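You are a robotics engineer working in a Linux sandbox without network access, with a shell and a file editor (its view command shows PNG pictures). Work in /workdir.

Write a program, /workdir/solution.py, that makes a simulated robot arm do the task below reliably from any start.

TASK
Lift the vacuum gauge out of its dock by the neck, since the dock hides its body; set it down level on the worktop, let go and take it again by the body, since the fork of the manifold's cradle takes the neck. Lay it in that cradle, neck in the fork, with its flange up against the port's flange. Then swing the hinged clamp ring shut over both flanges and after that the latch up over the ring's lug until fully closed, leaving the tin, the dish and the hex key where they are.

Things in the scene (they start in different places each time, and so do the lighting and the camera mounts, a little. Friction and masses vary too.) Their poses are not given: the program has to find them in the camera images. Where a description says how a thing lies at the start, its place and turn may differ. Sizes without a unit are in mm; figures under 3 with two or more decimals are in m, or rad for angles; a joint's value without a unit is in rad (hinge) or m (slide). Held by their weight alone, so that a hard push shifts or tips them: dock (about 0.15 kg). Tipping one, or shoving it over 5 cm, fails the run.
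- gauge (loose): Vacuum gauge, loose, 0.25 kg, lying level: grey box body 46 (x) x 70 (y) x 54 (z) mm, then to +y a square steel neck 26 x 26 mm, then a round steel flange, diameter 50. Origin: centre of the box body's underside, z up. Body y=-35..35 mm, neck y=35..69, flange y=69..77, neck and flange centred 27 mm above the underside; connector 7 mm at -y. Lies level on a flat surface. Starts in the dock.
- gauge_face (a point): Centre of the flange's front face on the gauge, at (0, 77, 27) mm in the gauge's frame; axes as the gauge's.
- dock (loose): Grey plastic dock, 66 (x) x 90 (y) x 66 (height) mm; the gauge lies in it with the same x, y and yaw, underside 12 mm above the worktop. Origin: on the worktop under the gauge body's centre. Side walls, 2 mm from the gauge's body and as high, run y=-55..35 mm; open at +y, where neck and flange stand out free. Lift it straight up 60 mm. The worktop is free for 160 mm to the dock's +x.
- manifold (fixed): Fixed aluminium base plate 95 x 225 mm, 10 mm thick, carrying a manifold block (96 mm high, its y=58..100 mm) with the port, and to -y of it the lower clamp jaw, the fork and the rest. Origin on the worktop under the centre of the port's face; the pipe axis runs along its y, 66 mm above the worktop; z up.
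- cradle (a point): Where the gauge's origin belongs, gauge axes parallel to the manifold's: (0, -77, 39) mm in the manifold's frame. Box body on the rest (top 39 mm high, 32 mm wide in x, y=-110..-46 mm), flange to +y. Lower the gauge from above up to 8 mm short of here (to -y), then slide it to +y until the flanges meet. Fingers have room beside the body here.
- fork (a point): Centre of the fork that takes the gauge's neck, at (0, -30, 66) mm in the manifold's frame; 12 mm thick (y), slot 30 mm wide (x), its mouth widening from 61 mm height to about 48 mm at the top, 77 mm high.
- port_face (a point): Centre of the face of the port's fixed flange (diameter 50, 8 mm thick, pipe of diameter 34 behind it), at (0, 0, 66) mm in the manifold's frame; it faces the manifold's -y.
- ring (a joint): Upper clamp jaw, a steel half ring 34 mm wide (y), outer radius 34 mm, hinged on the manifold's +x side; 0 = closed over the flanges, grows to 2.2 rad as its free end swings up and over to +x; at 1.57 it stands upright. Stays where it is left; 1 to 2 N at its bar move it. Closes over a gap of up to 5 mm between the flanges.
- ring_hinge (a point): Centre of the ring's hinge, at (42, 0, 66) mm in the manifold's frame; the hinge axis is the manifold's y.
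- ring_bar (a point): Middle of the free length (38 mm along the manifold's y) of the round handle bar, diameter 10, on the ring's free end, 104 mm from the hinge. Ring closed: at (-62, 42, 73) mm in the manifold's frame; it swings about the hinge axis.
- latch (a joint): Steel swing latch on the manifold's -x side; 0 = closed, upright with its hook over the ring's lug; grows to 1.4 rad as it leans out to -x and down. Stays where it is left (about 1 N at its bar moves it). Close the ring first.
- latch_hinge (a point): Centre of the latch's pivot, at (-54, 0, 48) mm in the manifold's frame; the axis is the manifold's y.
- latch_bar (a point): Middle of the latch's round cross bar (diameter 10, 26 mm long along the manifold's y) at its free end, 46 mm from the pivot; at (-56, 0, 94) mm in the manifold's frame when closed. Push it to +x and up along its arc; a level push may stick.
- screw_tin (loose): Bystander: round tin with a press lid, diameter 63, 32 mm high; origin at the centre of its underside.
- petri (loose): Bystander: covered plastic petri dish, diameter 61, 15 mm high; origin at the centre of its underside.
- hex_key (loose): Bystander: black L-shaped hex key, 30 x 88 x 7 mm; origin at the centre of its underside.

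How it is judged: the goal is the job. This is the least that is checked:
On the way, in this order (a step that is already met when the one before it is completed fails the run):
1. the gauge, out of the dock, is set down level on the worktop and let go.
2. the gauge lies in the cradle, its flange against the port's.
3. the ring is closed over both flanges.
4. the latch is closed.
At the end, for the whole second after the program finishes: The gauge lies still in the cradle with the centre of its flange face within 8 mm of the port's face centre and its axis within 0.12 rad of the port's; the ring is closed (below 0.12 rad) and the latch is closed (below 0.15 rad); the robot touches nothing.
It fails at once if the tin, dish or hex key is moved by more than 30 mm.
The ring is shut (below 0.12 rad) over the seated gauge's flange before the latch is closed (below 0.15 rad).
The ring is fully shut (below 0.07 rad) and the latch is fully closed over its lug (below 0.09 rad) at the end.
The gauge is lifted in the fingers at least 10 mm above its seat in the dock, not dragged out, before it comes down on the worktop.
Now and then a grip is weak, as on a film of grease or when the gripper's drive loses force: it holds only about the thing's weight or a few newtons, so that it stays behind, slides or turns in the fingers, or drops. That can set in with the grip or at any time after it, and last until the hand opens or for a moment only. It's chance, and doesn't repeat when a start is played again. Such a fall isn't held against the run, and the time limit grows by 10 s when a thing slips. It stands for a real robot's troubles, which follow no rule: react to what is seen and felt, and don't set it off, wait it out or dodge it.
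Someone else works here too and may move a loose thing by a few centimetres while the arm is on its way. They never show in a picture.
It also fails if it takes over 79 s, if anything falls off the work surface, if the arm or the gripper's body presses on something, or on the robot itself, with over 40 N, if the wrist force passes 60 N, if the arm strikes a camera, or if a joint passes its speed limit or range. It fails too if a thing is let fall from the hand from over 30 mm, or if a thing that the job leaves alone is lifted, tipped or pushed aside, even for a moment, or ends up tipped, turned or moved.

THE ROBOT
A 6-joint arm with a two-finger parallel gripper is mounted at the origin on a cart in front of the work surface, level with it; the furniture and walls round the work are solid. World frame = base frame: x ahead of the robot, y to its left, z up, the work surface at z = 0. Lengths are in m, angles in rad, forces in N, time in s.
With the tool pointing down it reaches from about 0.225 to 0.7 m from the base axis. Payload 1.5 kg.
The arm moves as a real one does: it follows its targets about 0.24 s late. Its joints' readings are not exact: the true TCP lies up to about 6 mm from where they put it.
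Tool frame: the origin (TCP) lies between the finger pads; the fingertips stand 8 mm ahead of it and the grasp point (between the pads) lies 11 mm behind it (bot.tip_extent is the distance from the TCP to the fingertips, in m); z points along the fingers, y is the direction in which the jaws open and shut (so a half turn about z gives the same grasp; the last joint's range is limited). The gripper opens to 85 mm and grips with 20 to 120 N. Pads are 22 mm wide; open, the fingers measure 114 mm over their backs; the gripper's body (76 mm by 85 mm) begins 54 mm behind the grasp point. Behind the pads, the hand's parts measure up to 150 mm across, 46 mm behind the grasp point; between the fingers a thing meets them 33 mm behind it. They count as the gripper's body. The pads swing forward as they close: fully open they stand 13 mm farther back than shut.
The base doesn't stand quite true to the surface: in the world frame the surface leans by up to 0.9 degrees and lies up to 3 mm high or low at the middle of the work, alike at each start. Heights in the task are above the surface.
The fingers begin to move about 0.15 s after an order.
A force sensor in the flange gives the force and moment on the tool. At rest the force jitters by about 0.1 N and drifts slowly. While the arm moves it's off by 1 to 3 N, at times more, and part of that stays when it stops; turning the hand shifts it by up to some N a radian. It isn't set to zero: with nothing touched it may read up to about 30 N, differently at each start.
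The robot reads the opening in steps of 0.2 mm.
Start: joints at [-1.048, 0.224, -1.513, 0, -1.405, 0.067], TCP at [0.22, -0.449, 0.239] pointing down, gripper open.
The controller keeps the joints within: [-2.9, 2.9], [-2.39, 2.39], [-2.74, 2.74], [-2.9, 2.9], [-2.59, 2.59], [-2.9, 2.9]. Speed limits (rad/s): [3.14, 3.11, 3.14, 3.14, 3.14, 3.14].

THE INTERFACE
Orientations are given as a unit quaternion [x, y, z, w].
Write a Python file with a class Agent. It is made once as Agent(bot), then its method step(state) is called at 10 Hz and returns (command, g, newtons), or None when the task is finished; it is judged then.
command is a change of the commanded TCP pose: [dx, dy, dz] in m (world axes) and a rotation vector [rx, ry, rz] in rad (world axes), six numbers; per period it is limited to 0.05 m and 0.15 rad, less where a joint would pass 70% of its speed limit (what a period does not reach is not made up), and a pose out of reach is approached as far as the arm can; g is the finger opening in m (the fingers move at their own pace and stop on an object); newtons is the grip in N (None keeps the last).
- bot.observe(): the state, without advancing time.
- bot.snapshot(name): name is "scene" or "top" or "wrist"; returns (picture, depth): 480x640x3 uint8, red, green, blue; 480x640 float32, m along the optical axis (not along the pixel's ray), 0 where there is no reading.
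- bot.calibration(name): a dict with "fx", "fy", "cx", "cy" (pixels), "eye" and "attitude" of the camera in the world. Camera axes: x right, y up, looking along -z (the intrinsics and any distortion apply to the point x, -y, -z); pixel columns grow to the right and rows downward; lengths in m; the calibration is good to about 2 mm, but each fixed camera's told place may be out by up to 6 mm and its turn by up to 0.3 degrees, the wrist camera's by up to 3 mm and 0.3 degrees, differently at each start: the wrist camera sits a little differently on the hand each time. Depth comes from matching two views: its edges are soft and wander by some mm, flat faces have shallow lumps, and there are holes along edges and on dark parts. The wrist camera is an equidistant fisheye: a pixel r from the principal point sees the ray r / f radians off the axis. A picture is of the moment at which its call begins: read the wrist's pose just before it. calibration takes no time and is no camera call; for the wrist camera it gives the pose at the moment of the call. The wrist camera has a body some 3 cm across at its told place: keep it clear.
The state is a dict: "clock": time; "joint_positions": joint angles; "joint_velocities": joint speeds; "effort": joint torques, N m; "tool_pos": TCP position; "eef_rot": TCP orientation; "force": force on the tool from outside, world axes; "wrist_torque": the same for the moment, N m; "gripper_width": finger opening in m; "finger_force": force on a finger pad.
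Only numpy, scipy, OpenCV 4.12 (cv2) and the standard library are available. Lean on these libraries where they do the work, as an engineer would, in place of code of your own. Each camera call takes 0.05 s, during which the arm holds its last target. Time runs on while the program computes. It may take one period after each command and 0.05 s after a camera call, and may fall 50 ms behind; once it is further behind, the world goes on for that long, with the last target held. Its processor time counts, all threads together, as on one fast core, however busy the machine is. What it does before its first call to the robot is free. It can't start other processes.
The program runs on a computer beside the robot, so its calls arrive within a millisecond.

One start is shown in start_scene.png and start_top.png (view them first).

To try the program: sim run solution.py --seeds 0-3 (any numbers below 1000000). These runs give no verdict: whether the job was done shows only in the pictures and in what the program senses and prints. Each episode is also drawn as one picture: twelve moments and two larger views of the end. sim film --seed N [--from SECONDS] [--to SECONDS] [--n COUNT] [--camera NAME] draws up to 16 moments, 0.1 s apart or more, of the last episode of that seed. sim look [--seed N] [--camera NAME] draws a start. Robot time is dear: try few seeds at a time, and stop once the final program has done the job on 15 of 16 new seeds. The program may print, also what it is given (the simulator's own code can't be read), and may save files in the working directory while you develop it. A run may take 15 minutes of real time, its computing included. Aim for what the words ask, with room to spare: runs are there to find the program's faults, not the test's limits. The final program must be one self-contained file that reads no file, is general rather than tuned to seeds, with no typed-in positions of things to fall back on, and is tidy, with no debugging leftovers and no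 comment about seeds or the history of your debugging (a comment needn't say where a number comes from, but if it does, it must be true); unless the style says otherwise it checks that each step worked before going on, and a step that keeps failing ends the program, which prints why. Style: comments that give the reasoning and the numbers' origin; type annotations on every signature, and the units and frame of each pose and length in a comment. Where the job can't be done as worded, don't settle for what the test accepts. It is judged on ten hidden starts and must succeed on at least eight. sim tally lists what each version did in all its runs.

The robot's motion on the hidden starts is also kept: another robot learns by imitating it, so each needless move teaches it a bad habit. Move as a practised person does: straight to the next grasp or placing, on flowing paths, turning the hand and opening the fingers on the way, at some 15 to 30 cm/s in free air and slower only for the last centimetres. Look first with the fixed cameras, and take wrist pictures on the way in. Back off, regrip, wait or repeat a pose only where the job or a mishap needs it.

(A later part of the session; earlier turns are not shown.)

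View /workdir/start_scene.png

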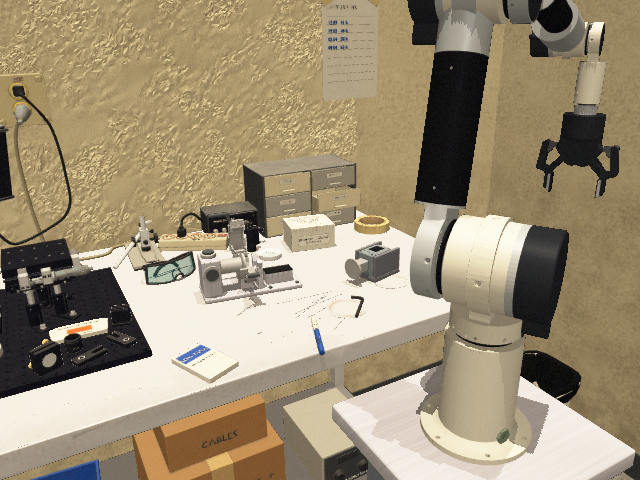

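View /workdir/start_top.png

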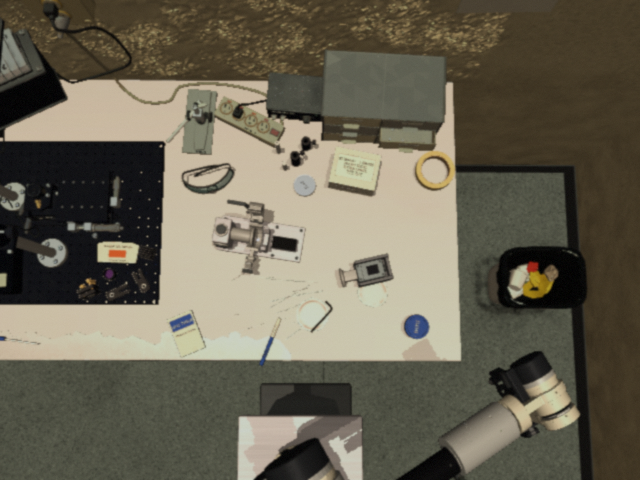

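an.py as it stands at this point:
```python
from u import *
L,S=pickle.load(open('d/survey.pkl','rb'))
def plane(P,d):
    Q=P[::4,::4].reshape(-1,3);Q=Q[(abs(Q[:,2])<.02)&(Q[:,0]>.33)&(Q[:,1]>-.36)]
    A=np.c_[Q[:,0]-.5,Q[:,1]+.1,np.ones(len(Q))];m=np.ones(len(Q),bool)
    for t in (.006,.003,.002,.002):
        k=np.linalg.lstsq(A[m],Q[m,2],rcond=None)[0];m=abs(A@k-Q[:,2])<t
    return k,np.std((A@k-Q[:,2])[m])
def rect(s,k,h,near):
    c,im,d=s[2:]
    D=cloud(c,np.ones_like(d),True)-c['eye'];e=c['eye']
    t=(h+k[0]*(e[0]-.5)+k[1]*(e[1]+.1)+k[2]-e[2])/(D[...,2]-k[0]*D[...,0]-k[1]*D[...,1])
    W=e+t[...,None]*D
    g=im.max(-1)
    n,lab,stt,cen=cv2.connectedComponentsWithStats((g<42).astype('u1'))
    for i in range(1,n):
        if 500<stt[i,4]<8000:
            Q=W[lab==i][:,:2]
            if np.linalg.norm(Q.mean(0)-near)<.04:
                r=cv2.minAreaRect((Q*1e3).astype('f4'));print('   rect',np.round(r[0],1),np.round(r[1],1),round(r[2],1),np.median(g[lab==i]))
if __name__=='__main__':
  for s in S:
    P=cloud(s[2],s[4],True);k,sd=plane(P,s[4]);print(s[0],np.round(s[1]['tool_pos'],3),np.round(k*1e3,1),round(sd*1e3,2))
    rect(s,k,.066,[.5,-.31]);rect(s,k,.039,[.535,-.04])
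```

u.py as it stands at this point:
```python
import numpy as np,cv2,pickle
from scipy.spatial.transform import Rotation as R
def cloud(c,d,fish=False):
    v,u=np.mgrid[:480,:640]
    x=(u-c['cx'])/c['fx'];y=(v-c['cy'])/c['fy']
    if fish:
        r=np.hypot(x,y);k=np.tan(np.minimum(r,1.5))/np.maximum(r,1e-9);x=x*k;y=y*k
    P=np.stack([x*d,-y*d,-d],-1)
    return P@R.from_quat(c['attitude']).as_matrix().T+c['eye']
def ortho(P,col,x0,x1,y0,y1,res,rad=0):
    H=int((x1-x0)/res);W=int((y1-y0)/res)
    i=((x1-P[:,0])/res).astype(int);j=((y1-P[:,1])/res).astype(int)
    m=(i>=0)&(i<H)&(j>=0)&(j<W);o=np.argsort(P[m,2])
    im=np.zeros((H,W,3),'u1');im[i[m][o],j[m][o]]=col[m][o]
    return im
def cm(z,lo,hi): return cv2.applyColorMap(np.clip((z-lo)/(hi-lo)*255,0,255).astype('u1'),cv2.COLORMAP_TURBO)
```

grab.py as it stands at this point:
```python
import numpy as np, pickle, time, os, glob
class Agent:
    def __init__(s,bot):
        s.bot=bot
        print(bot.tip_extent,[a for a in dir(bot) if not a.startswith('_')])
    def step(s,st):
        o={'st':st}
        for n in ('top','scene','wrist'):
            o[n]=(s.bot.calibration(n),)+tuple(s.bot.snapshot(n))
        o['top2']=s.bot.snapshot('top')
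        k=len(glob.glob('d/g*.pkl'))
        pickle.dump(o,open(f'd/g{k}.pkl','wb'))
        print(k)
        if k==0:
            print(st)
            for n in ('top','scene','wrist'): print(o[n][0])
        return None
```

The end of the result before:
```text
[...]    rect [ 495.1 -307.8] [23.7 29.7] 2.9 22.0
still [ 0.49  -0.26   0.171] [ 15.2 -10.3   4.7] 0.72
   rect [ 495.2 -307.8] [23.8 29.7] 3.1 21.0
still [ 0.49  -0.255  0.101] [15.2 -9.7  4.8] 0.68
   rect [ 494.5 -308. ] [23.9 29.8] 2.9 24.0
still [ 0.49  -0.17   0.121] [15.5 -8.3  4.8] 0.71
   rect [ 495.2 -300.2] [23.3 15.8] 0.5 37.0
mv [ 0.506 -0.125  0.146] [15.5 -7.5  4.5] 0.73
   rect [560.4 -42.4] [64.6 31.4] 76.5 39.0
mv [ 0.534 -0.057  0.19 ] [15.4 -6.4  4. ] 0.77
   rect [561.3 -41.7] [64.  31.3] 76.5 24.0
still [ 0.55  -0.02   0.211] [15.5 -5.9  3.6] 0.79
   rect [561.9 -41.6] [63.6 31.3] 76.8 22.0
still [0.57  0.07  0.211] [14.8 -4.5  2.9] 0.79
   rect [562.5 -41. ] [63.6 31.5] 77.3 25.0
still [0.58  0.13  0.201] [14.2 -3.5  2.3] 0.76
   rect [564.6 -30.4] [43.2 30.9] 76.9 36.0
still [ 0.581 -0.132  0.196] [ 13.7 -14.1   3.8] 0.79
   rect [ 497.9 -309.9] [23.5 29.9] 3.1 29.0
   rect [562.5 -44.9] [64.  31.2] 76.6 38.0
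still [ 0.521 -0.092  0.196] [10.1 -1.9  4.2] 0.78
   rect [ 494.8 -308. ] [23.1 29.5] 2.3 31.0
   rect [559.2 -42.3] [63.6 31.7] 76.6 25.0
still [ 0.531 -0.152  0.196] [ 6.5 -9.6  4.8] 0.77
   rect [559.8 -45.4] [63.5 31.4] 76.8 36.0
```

```bash
cd /workdir; cat > an2.py <<'E'
from an import *
St=[s for s in S if s[0]=='still']
def loc(s,org,yaw):
    P=cloud(s[2],s[4],True);k,_=plane(P,s[4])
    n=np.array([-k[0],-k[1],1]);n/=np.linalg.norm(n)
    x=np.array([np.cos(yaw),np.sin(yaw),0]);x-=n*(x@n);x/=np.linalg.norm(x);M=np.c_[x,np.cross(n,x),n]
    o=np.r_[org,k[0]*(org[0]-.5)+k[1]*(org[1]+.1)+k[2]]
    m=s[4]>0
    return (P[m]-o)@M*1e3,s[3][m][:,::-1]
def draw(Q,col,a,b,c,ra,rb,sc=5,sg=1):
    W=int((ra[1]-ra[0])*sc);H=int((rb[1]-rb[0])*sc);im=np.full((H,W,3),255,'u1')
    o=np.argsort(sg*Q[:,c]);Q=Q[o];col=col[o]
    j=((Q[:,a]-ra[0])*sc).astype(int);i=((rb[1]-Q[:,b])*sc).astype(int)
    m=(i>=0)&(i<H-3)&(j>=0)&(j<W-3)
    ii=(i[m][:,None]+np.repeat([0,1,2],3)).ravel();jj=(j[m][:,None]+np.tile([0,1,2],3)).ravel();im[ii-1,jj-1]=np.repeat(col[m],9,0)
    g=im.copy()
    for v in range(-200,200,10):
        x=int((v-ra[0])*sc);y=int((rb[1]-v)*sc)
        cv2.line(g,(x,0),(x,H),(0,0,255) if v==0 else (90,90,90));cv2.line(g,(0,y),(W,y),(0,0,255) if v==0 else (90,90,90))
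    im=cv2.addWeighted(im,.7,g,.3,0)
    for v in range(-200,200,20):
        x=int((v-ra[0])*sc);y=int((rb[1]-v)*sc)
        cv2.putText(im,str(v),(x,12),0,.4,(0,0,200));cv2.putText(im,str(v),(0,y),0,.4,(0,0,200))
    return im
if __name__=='__main__':
    y=np.radians(-13.1);org=np.array([.5612,-.041])+.078*np.array([-np.sin(y),np.cos(y)])
    Q,c=loc(St[4],org,y);Q2,c2=loc(St[5],org,y);Q3,c3=loc(St[3],org,y)
    f=lambda Q:Q[:,2]<170
    a=draw(Q[f(Q)],c[f(Q)],0,1,2,(-110,130),(-135,115),4);b=draw(Q[f(Q)],cm(Q[f(Q),2:],0,150)[:,0],0,1,2,(-110,130),(-135,115),4)
    cv2.imwrite('v.png',np.hstack([a,b]))
    A=np.vstack([Q,Q2,Q3]);A=A[(abs(A[:,0])<135)&(abs(A[:,1])<130)&(A[:,2]<175)]
    m=(A[:,1]>-18)&(A[:,1]<65)&(abs(A[:,1])<8)|((A[:,0]>60)&(A[:,1]>0)&(A[:,1]<70))
    a=draw(A[m],cm(A[m,1:2],-20,65)[:,0],0,2,1,(-110,130),(-5,175),4)
    m=abs(A[:,0])<40
    b=draw(A[m],cm(abs(A[m,:1]),0,40)[:,0],1,2,0,(-130,110),(-5,175),4)
    y=np.radians(3);Q,c=loc(St[1],np.array([.4935,-.3075]),y);m=Q[:,2]<80
    g=draw(Q[m],c[m],1,0,2,(-70,90),(-50,50),6);h=draw(Q[m],cm(Q[m,2:],30,75)[:,0],1,0,2,(-70,90),(-50,50),6)
    cv2.imwrite('v2.png',np.vstack([np.hstack([a,b]),np.hstack([g,h])]))
E
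python3 an2.py
```

View /workdir/v.png

View /workdir/v2.png

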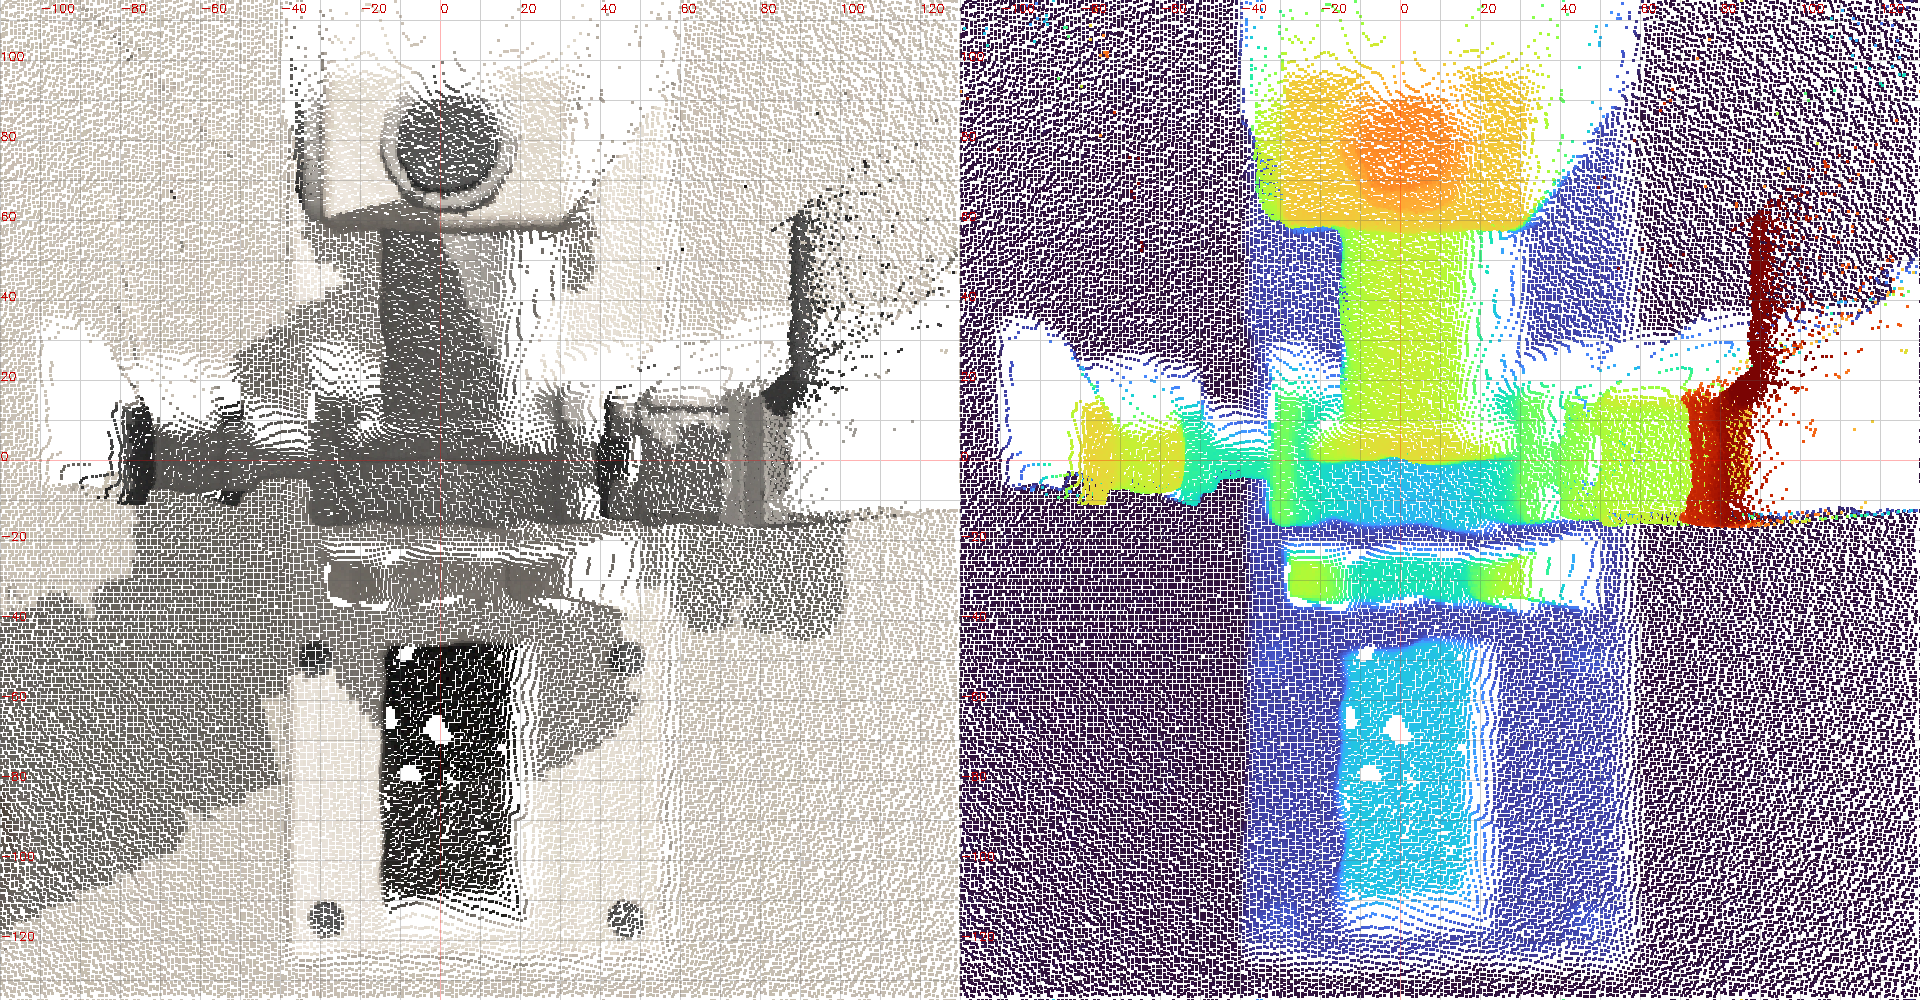

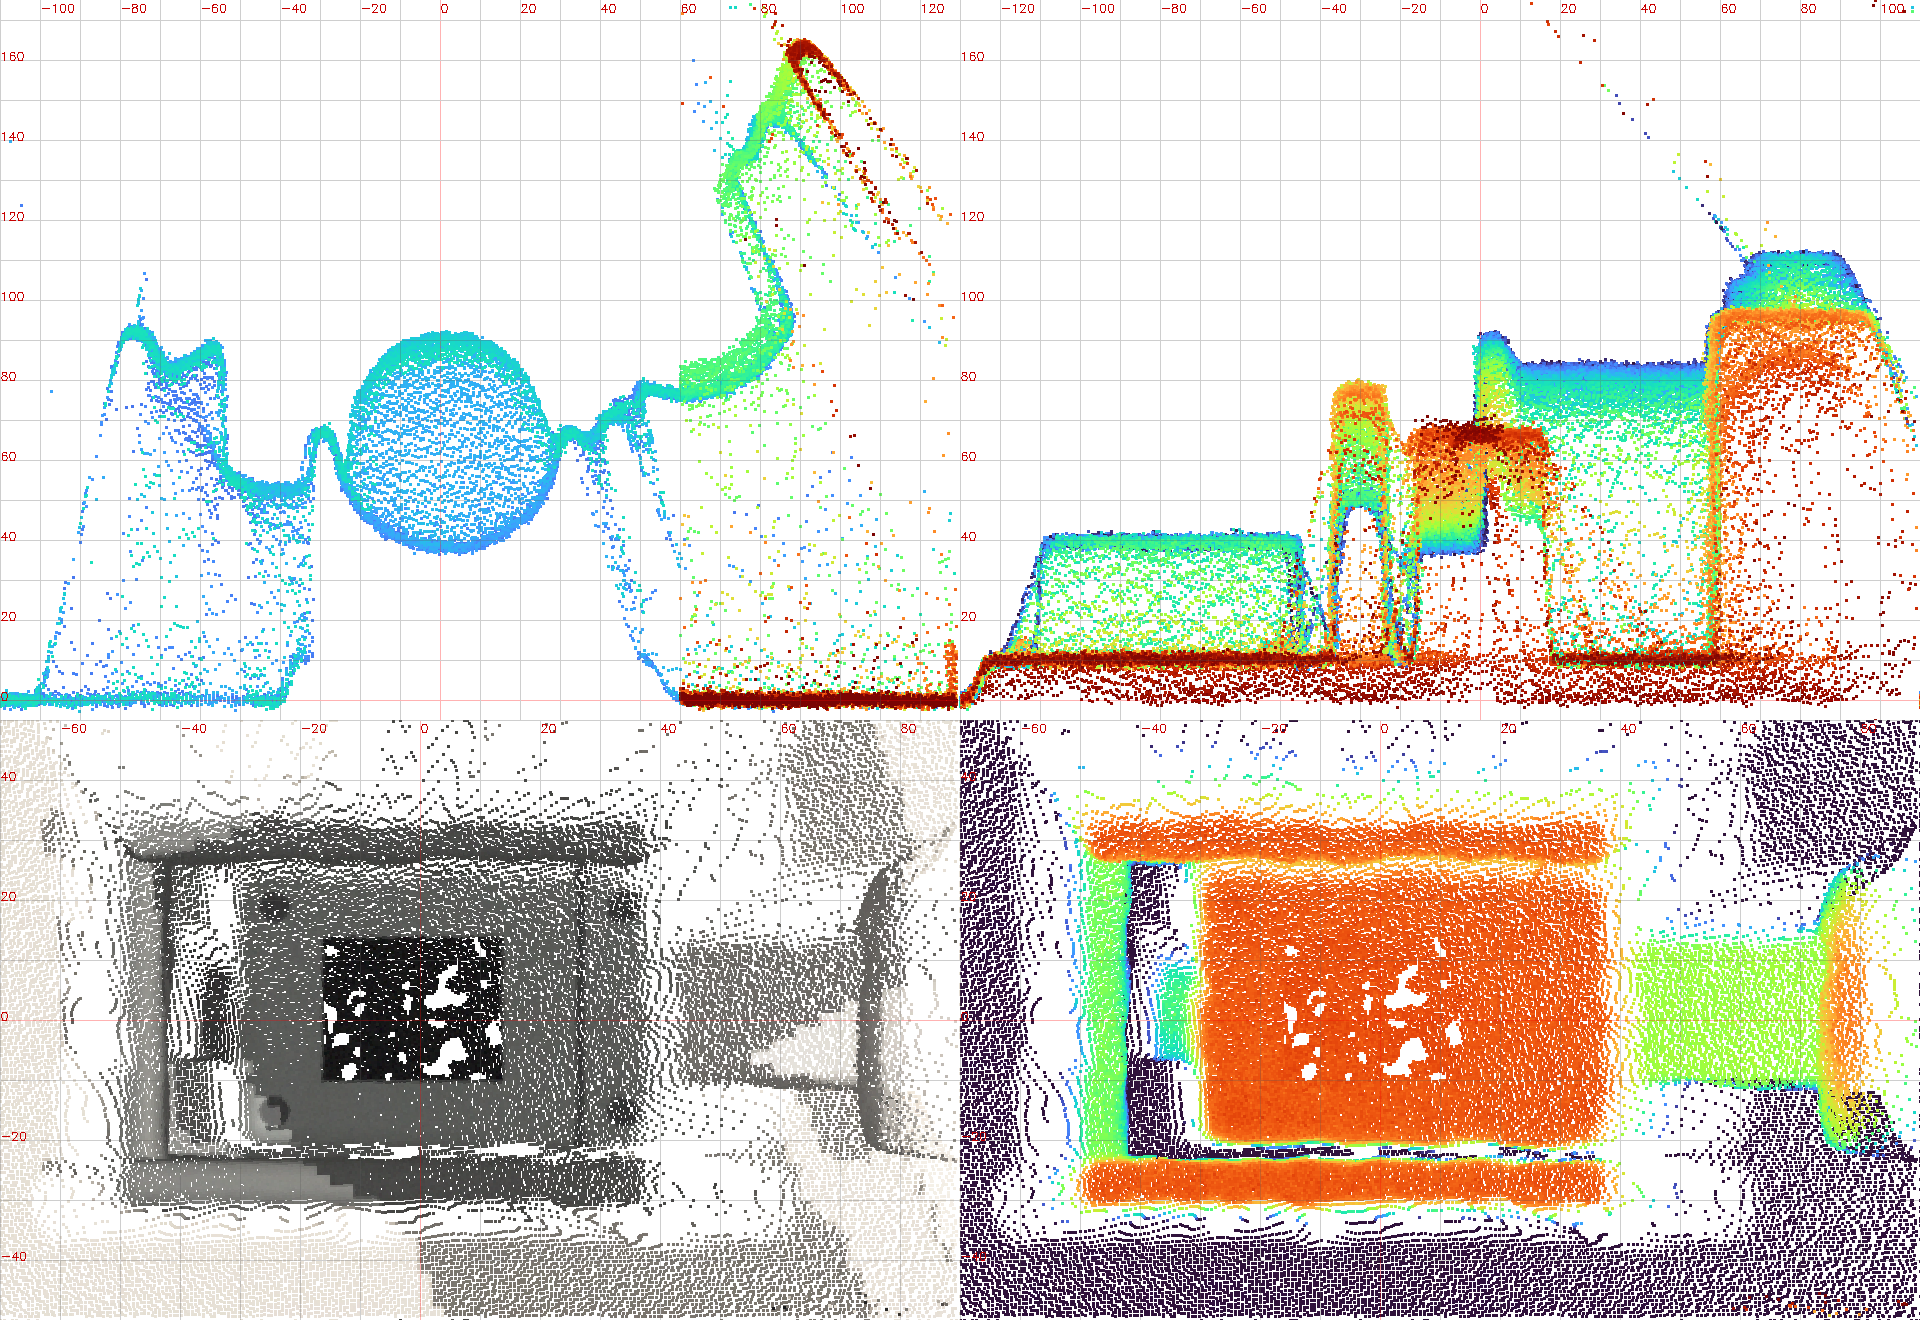

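```bash
cd /workdir; sed -i "s/k=len(glob.glob('d\/g\*.pkl'))/k=len(glob.glob('d\/g*.pkl'))/" grab.py; for s in 2 3 4 5 6 7 8 9; do sim run grab.py --seeds $s >/dev/null; done; ls d; python3 -c "
from u import *
r=[];w=[]
for k in range(2,10):
    o=pickle.load(open(f'd/g{k}.pkl','rb'))
    c,im,d=o['top'];P=cloud(c,d)
    h=cm(P[...,2],-.01,.15);h[d==0]=0
    r.append(cv2.resize(np.vstack([im[130:380,170:490,::-1],h[130:380,170:490]]),None,fx=1.5,fy=1.5,interpolation=1))
    w.append(o['wrist'][1][280:400,80:460,::-1])
cv2.imwrite('v.png',np.vstack([np.hstack(r[:4]),np.hstack(r[4:])]))
cv2.imwrite('v2.png',cv2.resize(np.clip(np.vstack([np.hstack(w[i:i+2]) for i in (0,2,4,6)])*2.,0,255).astype('u1'),None,fx=2.4,fy=2.4,interpolation=0))
"
```

View /workdir/v.png

View /workdir/v2.png

```text
g0.pkl
g1.pkl
g2.pkl
g3.pkl
g4.pkl
g5.pkl
g6.pkl
g7.pkl
g8.pkl
g9.pkl
survey.pkl
survey0.pkl
```

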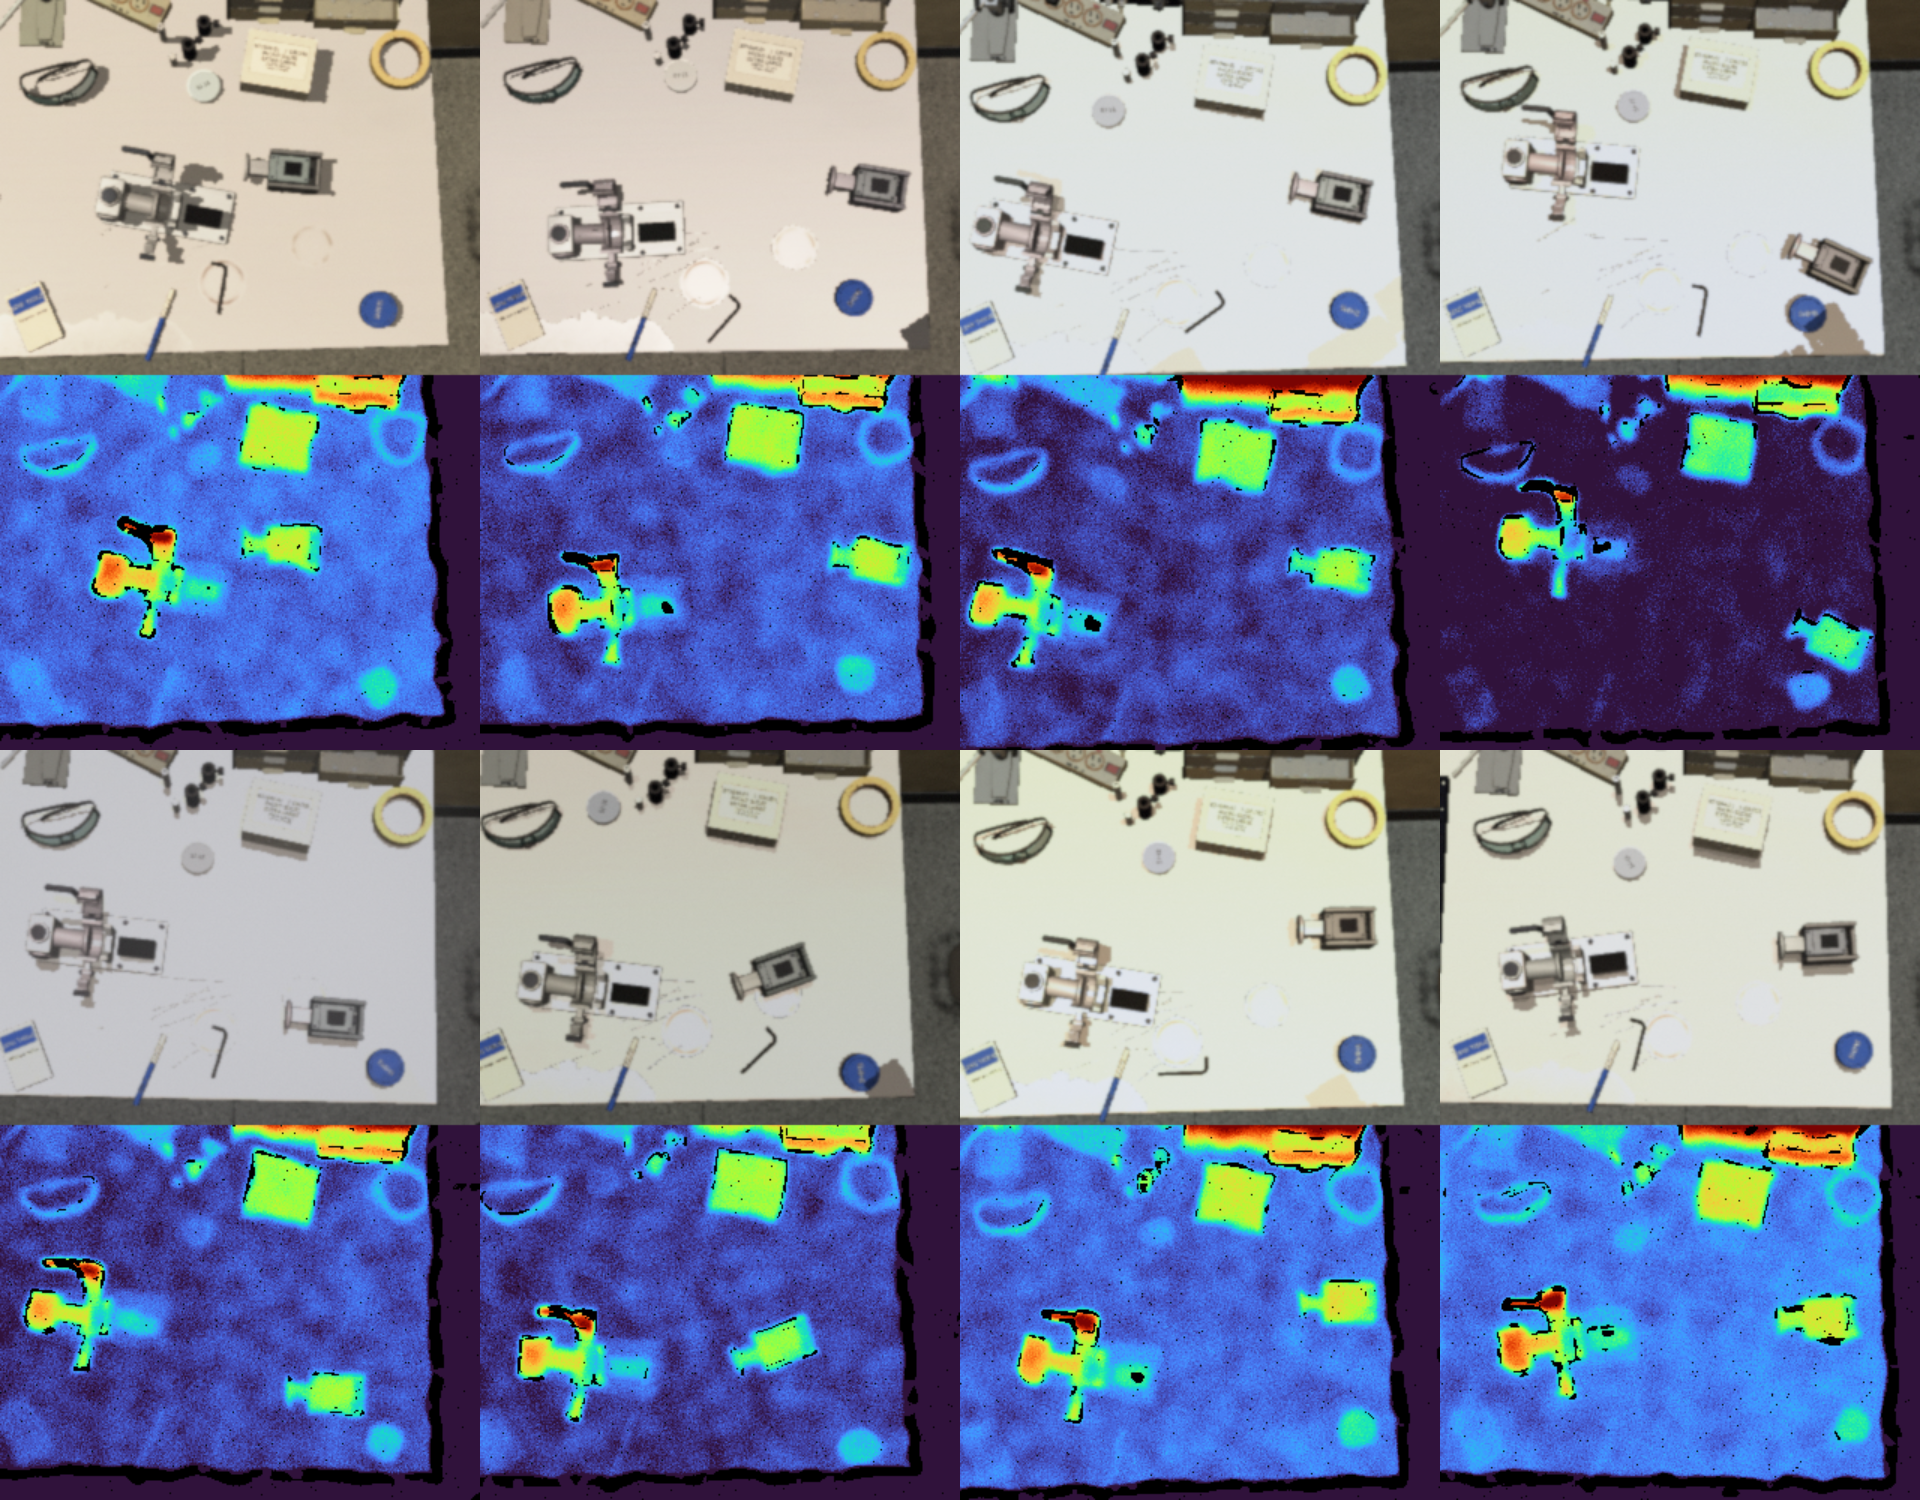

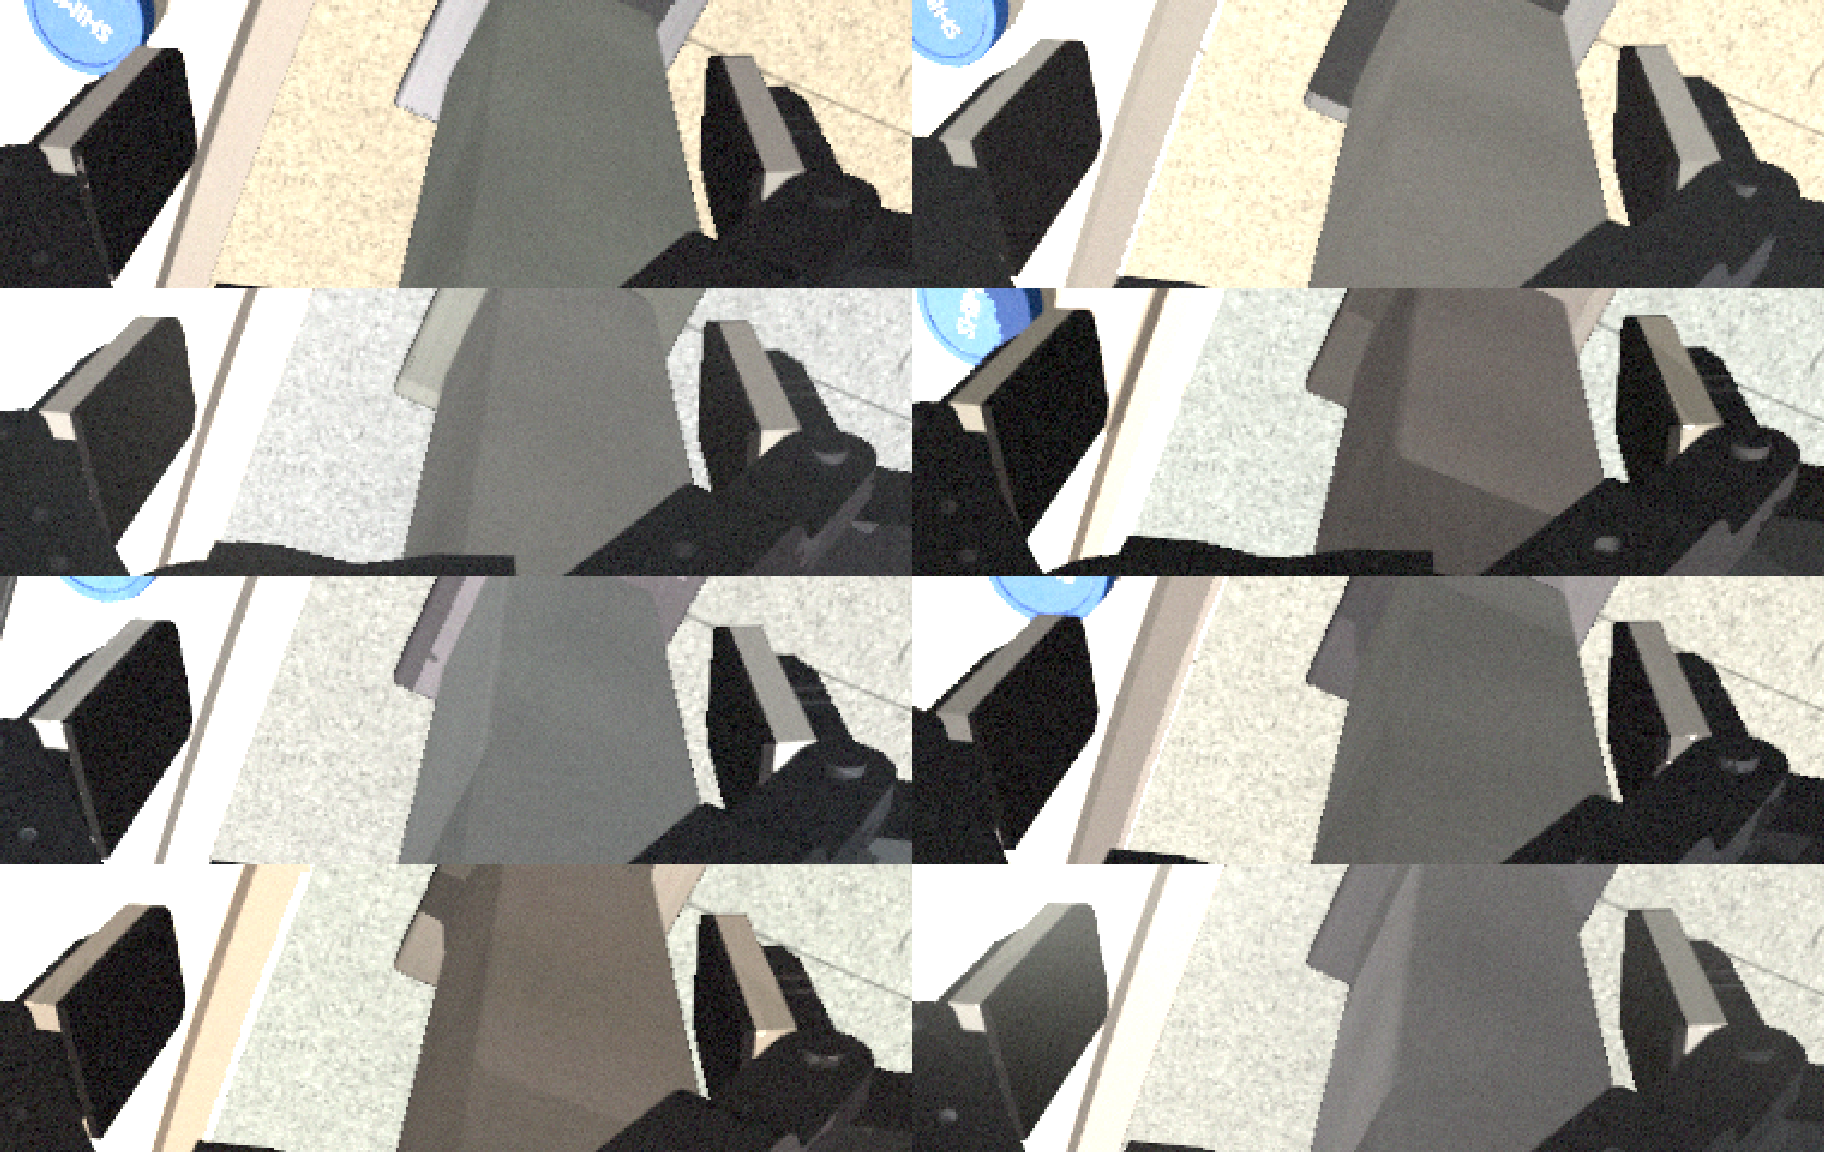

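```bash
cd /workdir; cat > an3.py <<'E'
from an2 import *
import scipy;print(scipy.__version__)
L0,_=pickle.load(open('d/survey0.pkl','rb'))
q=np.array([l[0]['joint_positions'] for l in L+L0]);p=np.array([l[0]['tool_pos'] for l in L+L0])
r=p[:,0]*np.cos(q[:,0])+p[:,1]*np.sin(q[:,0]);t=-p[:,0]*np.sin(q[:,0])+p[:,1]*np.cos(q[:,0])
print(t.min(),t.max())
a=q[:,1];b=a-q[:,2];c=b-q[:,4]
A=np.c_[np.sin(a),np.cos(a),np.sin(b),np.cos(b),np.sin(c),np.ones(len(a))]
k=np.linalg.lstsq(A,r,rcond=None);print(k[0],k[1])
A=np.c_[np.cos(a),np.sin(a),np.cos(b),np.sin(b),np.ones(len(a))]
k=np.linalg.lstsq(A,p[:,2],rcond=None);print(k[0],k[1])
for k in range(10):
    o=pickle.load(open(f'd/g{k}.pkl','rb'));c,im,d=o['top'];P=cloud(c,d)
    n,lab,st,cen=cv2.connectedComponentsWithStats((im.max(-1)<50).astype('u1'))
    print(k,[(st[i,4],np.round(np.median(P[(lab==i)&(d>0)],0),3).tolist()) for i in range(1,n) if 40<st[i,4]<400 and 200<cen[i,0]<460 and 215<cen[i,1]<320])
y=np.radians(-13.1);org=np.array([.5612,-.041])+.078*np.array([-np.sin(y),np.cos(y)])
out=[]
for s in (St[3],St[4],St[6],St[7]):
    Q,c=loc(s,org,y);m=Q[:,2]<50
    out.append(draw(Q[m],cm(Q[m,2:],5,18)[:,0],0,1,2,(-55,65),(-135,-30),4))
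    out.append(draw(Q[m],c[m],0,1,2,(-55,65),(-135,-30),4))
cv2.imwrite('v.png',np.vstack([np.hstack(out[::2]),np.hstack(out[1::2])]))
E
python3 an3.py
```

View /workdir/v.png

```text
1.16.1
-0.08087917762404566 0.016725242476732988
[ 0.36494876  0.02386401  0.50562592 -0.02584039  0.30084629 -0.10824347] [0.00029719]
[ 0.46260572  0.03358674  0.30831099  0.36555295 -0.52843897] [0.00504837]
0 [(np.int32(233), [0.558, -0.042, 0.05]), (np.int32(83), [0.498, -0.308, 0.076])]
1 [(np.int32(257), [0.596, 0.038, 0.04]), (np.int32(83), [0.479, -0.347, 0.067])]
2 [(np.int32(65), [0.602, -0.154, 0.078]), (np.int32(41), [0.571, -0.157, 0.04]), (np.int32(252), [0.528, 0.002, 0.046])]
3 [(np.int32(230), [0.498, 0.05, 0.041])]
4 [(np.int32(66), [0.574, -0.311, 0.071]), (np.int32(59), [0.545, -0.307, 0.024]), (np.int32(247), [0.505, 0.137, 0.035])]
5 [(np.int32(243), [0.615, 0.047, 0.02]), (np.int32(45), [0.42, -0.31, 0.035])]
6 []
7 [(np.int32(75), [0.512, -0.192, 0.067]), (np.int32(258), [0.476, 0.067, 0.036])]
8 [(np.int32(64), [0.594, -0.328, 0.079]), (np.int32(236), [0.484, 0.055, 0.048])]
9 [(np.int32(63), [0.577, -0.3, 0.081]), (np.int32(241), [0.538, 0.075, 0.05])]
```

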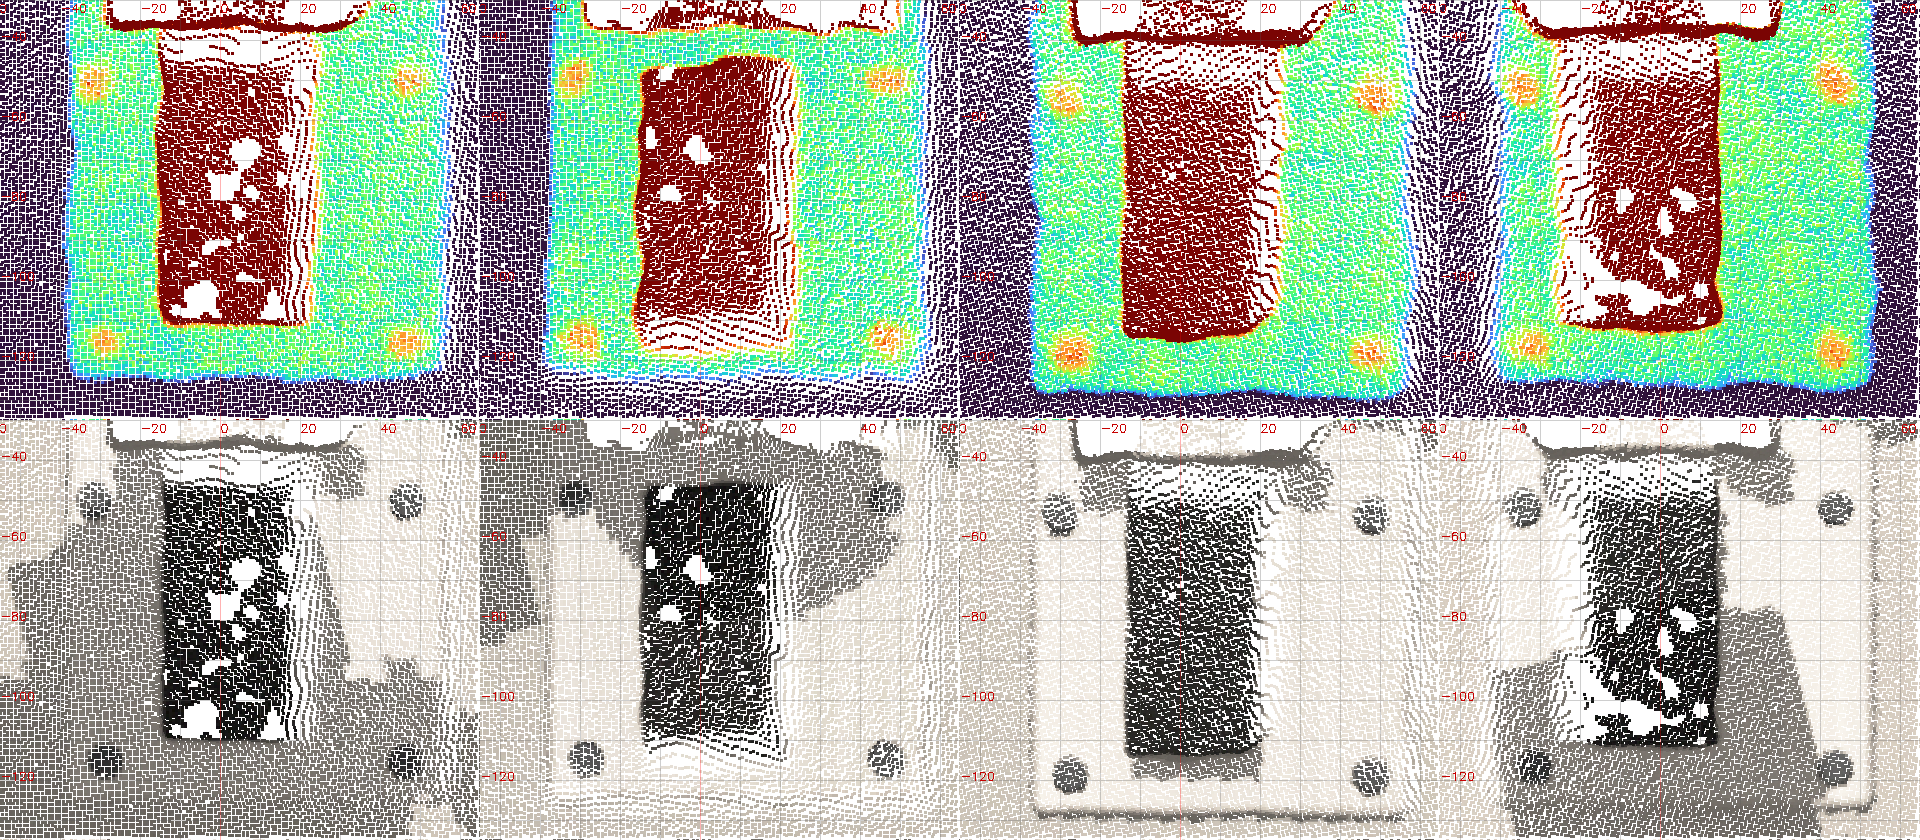

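```bash
cd /workdir; cat > an4.py <<'E'
from u import *
L,_=pickle.load(open('d/survey.pkl','rb'));L0,_=pickle.load(open('d/survey0.pkl','rb'))
for l in L[::12]: 
    q=l[0]['joint_positions'];p=l[0]['tool_pos']
    print(np.round(q,3),np.round(p,3),round(np.hypot(*p[:2]),3),np.round((p-l[1])*1e3,1),round(-p[0]*np.sin(q[0])+p[1]*np.cos(q[0]),4))
E
python3 an4.py
```

```text
[-1.048  0.224 -1.514  0.    -1.405  0.067] [ 0.22  -0.449  0.239] 0.5 [-0.3 -0.2  0.1] -0.0333
[-0.714  0.247 -1.562  0.    -1.328  0.633] [ 0.358 -0.354  0.207] 0.503 [-68.8 -49.4  20.9] -0.0333
[-0.428  0.416 -1.434 -0.    -1.291  1.143] [ 0.49  -0.26   0.171] 0.555 [-0.3 -0.2  0.7] -0.0334
[-0.422  0.454 -1.492 -0.002 -1.195  1.149] [ 0.49  -0.257  0.127] 0.554 [ 0.5 -2.4 26.1] -0.0338
[-0.419  0.479 -1.523 -0.002 -1.139  1.153] [ 0.49  -0.255  0.1  ] 0.552 [  0.  -13.9  -2.8] -0.0338
[-0.271  0.371 -1.621 -0.002 -1.149  1.301] [ 0.49  -0.171  0.12 ] 0.519 [ 0.2 -1.1  0.4] -0.0338
[-0.178  0.355 -1.578 -0.002 -1.214  1.47 ] [ 0.506 -0.125  0.146] 0.522 [-24.7 -57.6 -35.8] -0.0338
[ 2.400e-02  3.790e-01 -1.388e+00 -1.000e-03 -1.375e+00  1.845e+00] [ 0.55 -0.02  0.21] 0.55 [-0.1 -0.4  0.5] -0.0335
[ 9.100e-02  4.020e-01 -1.356e+00 -1.000e-03 -1.383e+00  1.912e+00] [0.559 0.017 0.211] 0.559 [ -7.3 -34.    0.6] -0.0335
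[ 1.800e-01  4.470e-01 -1.297e+00 -1.000e-03 -1.399e+00  2.001e+00] [0.57  0.07  0.211] 0.574 [ 0.1 -0.3  0.6] -0.0335
[ 2.320e-01  4.780e-01 -1.265e+00 -1.000e-03 -1.399e+00  2.053e+00] [0.575 0.102 0.205] 0.584 [ -3.5 -21.    4. ] -0.0335
[ 2.770e-01  5.100e-01 -1.232e+00 -2.000e-03 -1.400e+00  2.098e+00] [0.58  0.13  0.201] 0.594 [ 0.1 -0.4  0.6] -0.0338
[ 1.960e-01  5.100e-01 -1.230e+00 -2.000e-03 -1.407e+00  2.618e+00] [0.587 0.082 0.202] 0.593 [-6.3 41.1 -5.2] -0.0338
[-0.237  0.501 -1.248  0.147 -1.371  2.893] [ 0.582 -0.13   0.196] 0.596 [ -18.2 -130.   -14.3] 0.0102
[-0.241  0.5   -1.248  0.149 -1.384  2.809] [ 0.578 -0.13   0.196] 0.593 [ -14.5 -135.3  -13.7] 0.0111
[-0.155  0.528 -1.224  0.031 -1.528  1.376] [ 0.546 -0.11   0.195] 0.557 [  -6.2 -141.2  -15.4] -0.0241
[-0.051  0.402 -1.413 -0.111 -1.423  0.346] [ 0.521 -0.093  0.195] 0.529 [ -18.9 -132.9  -14.6] -0.066
[-0.047  0.396 -1.422 -0.12  -1.412  0.276] [ 0.522 -0.093  0.196] 0.53 [ -19.8 -123.1  -14.5] -0.0685
[-0.141  0.295 -1.551 -0.117 -1.195 -1.124] [ 0.531 -0.142  0.196] 0.549 [ -19.1 -122.3  -13.9] -0.0657
```

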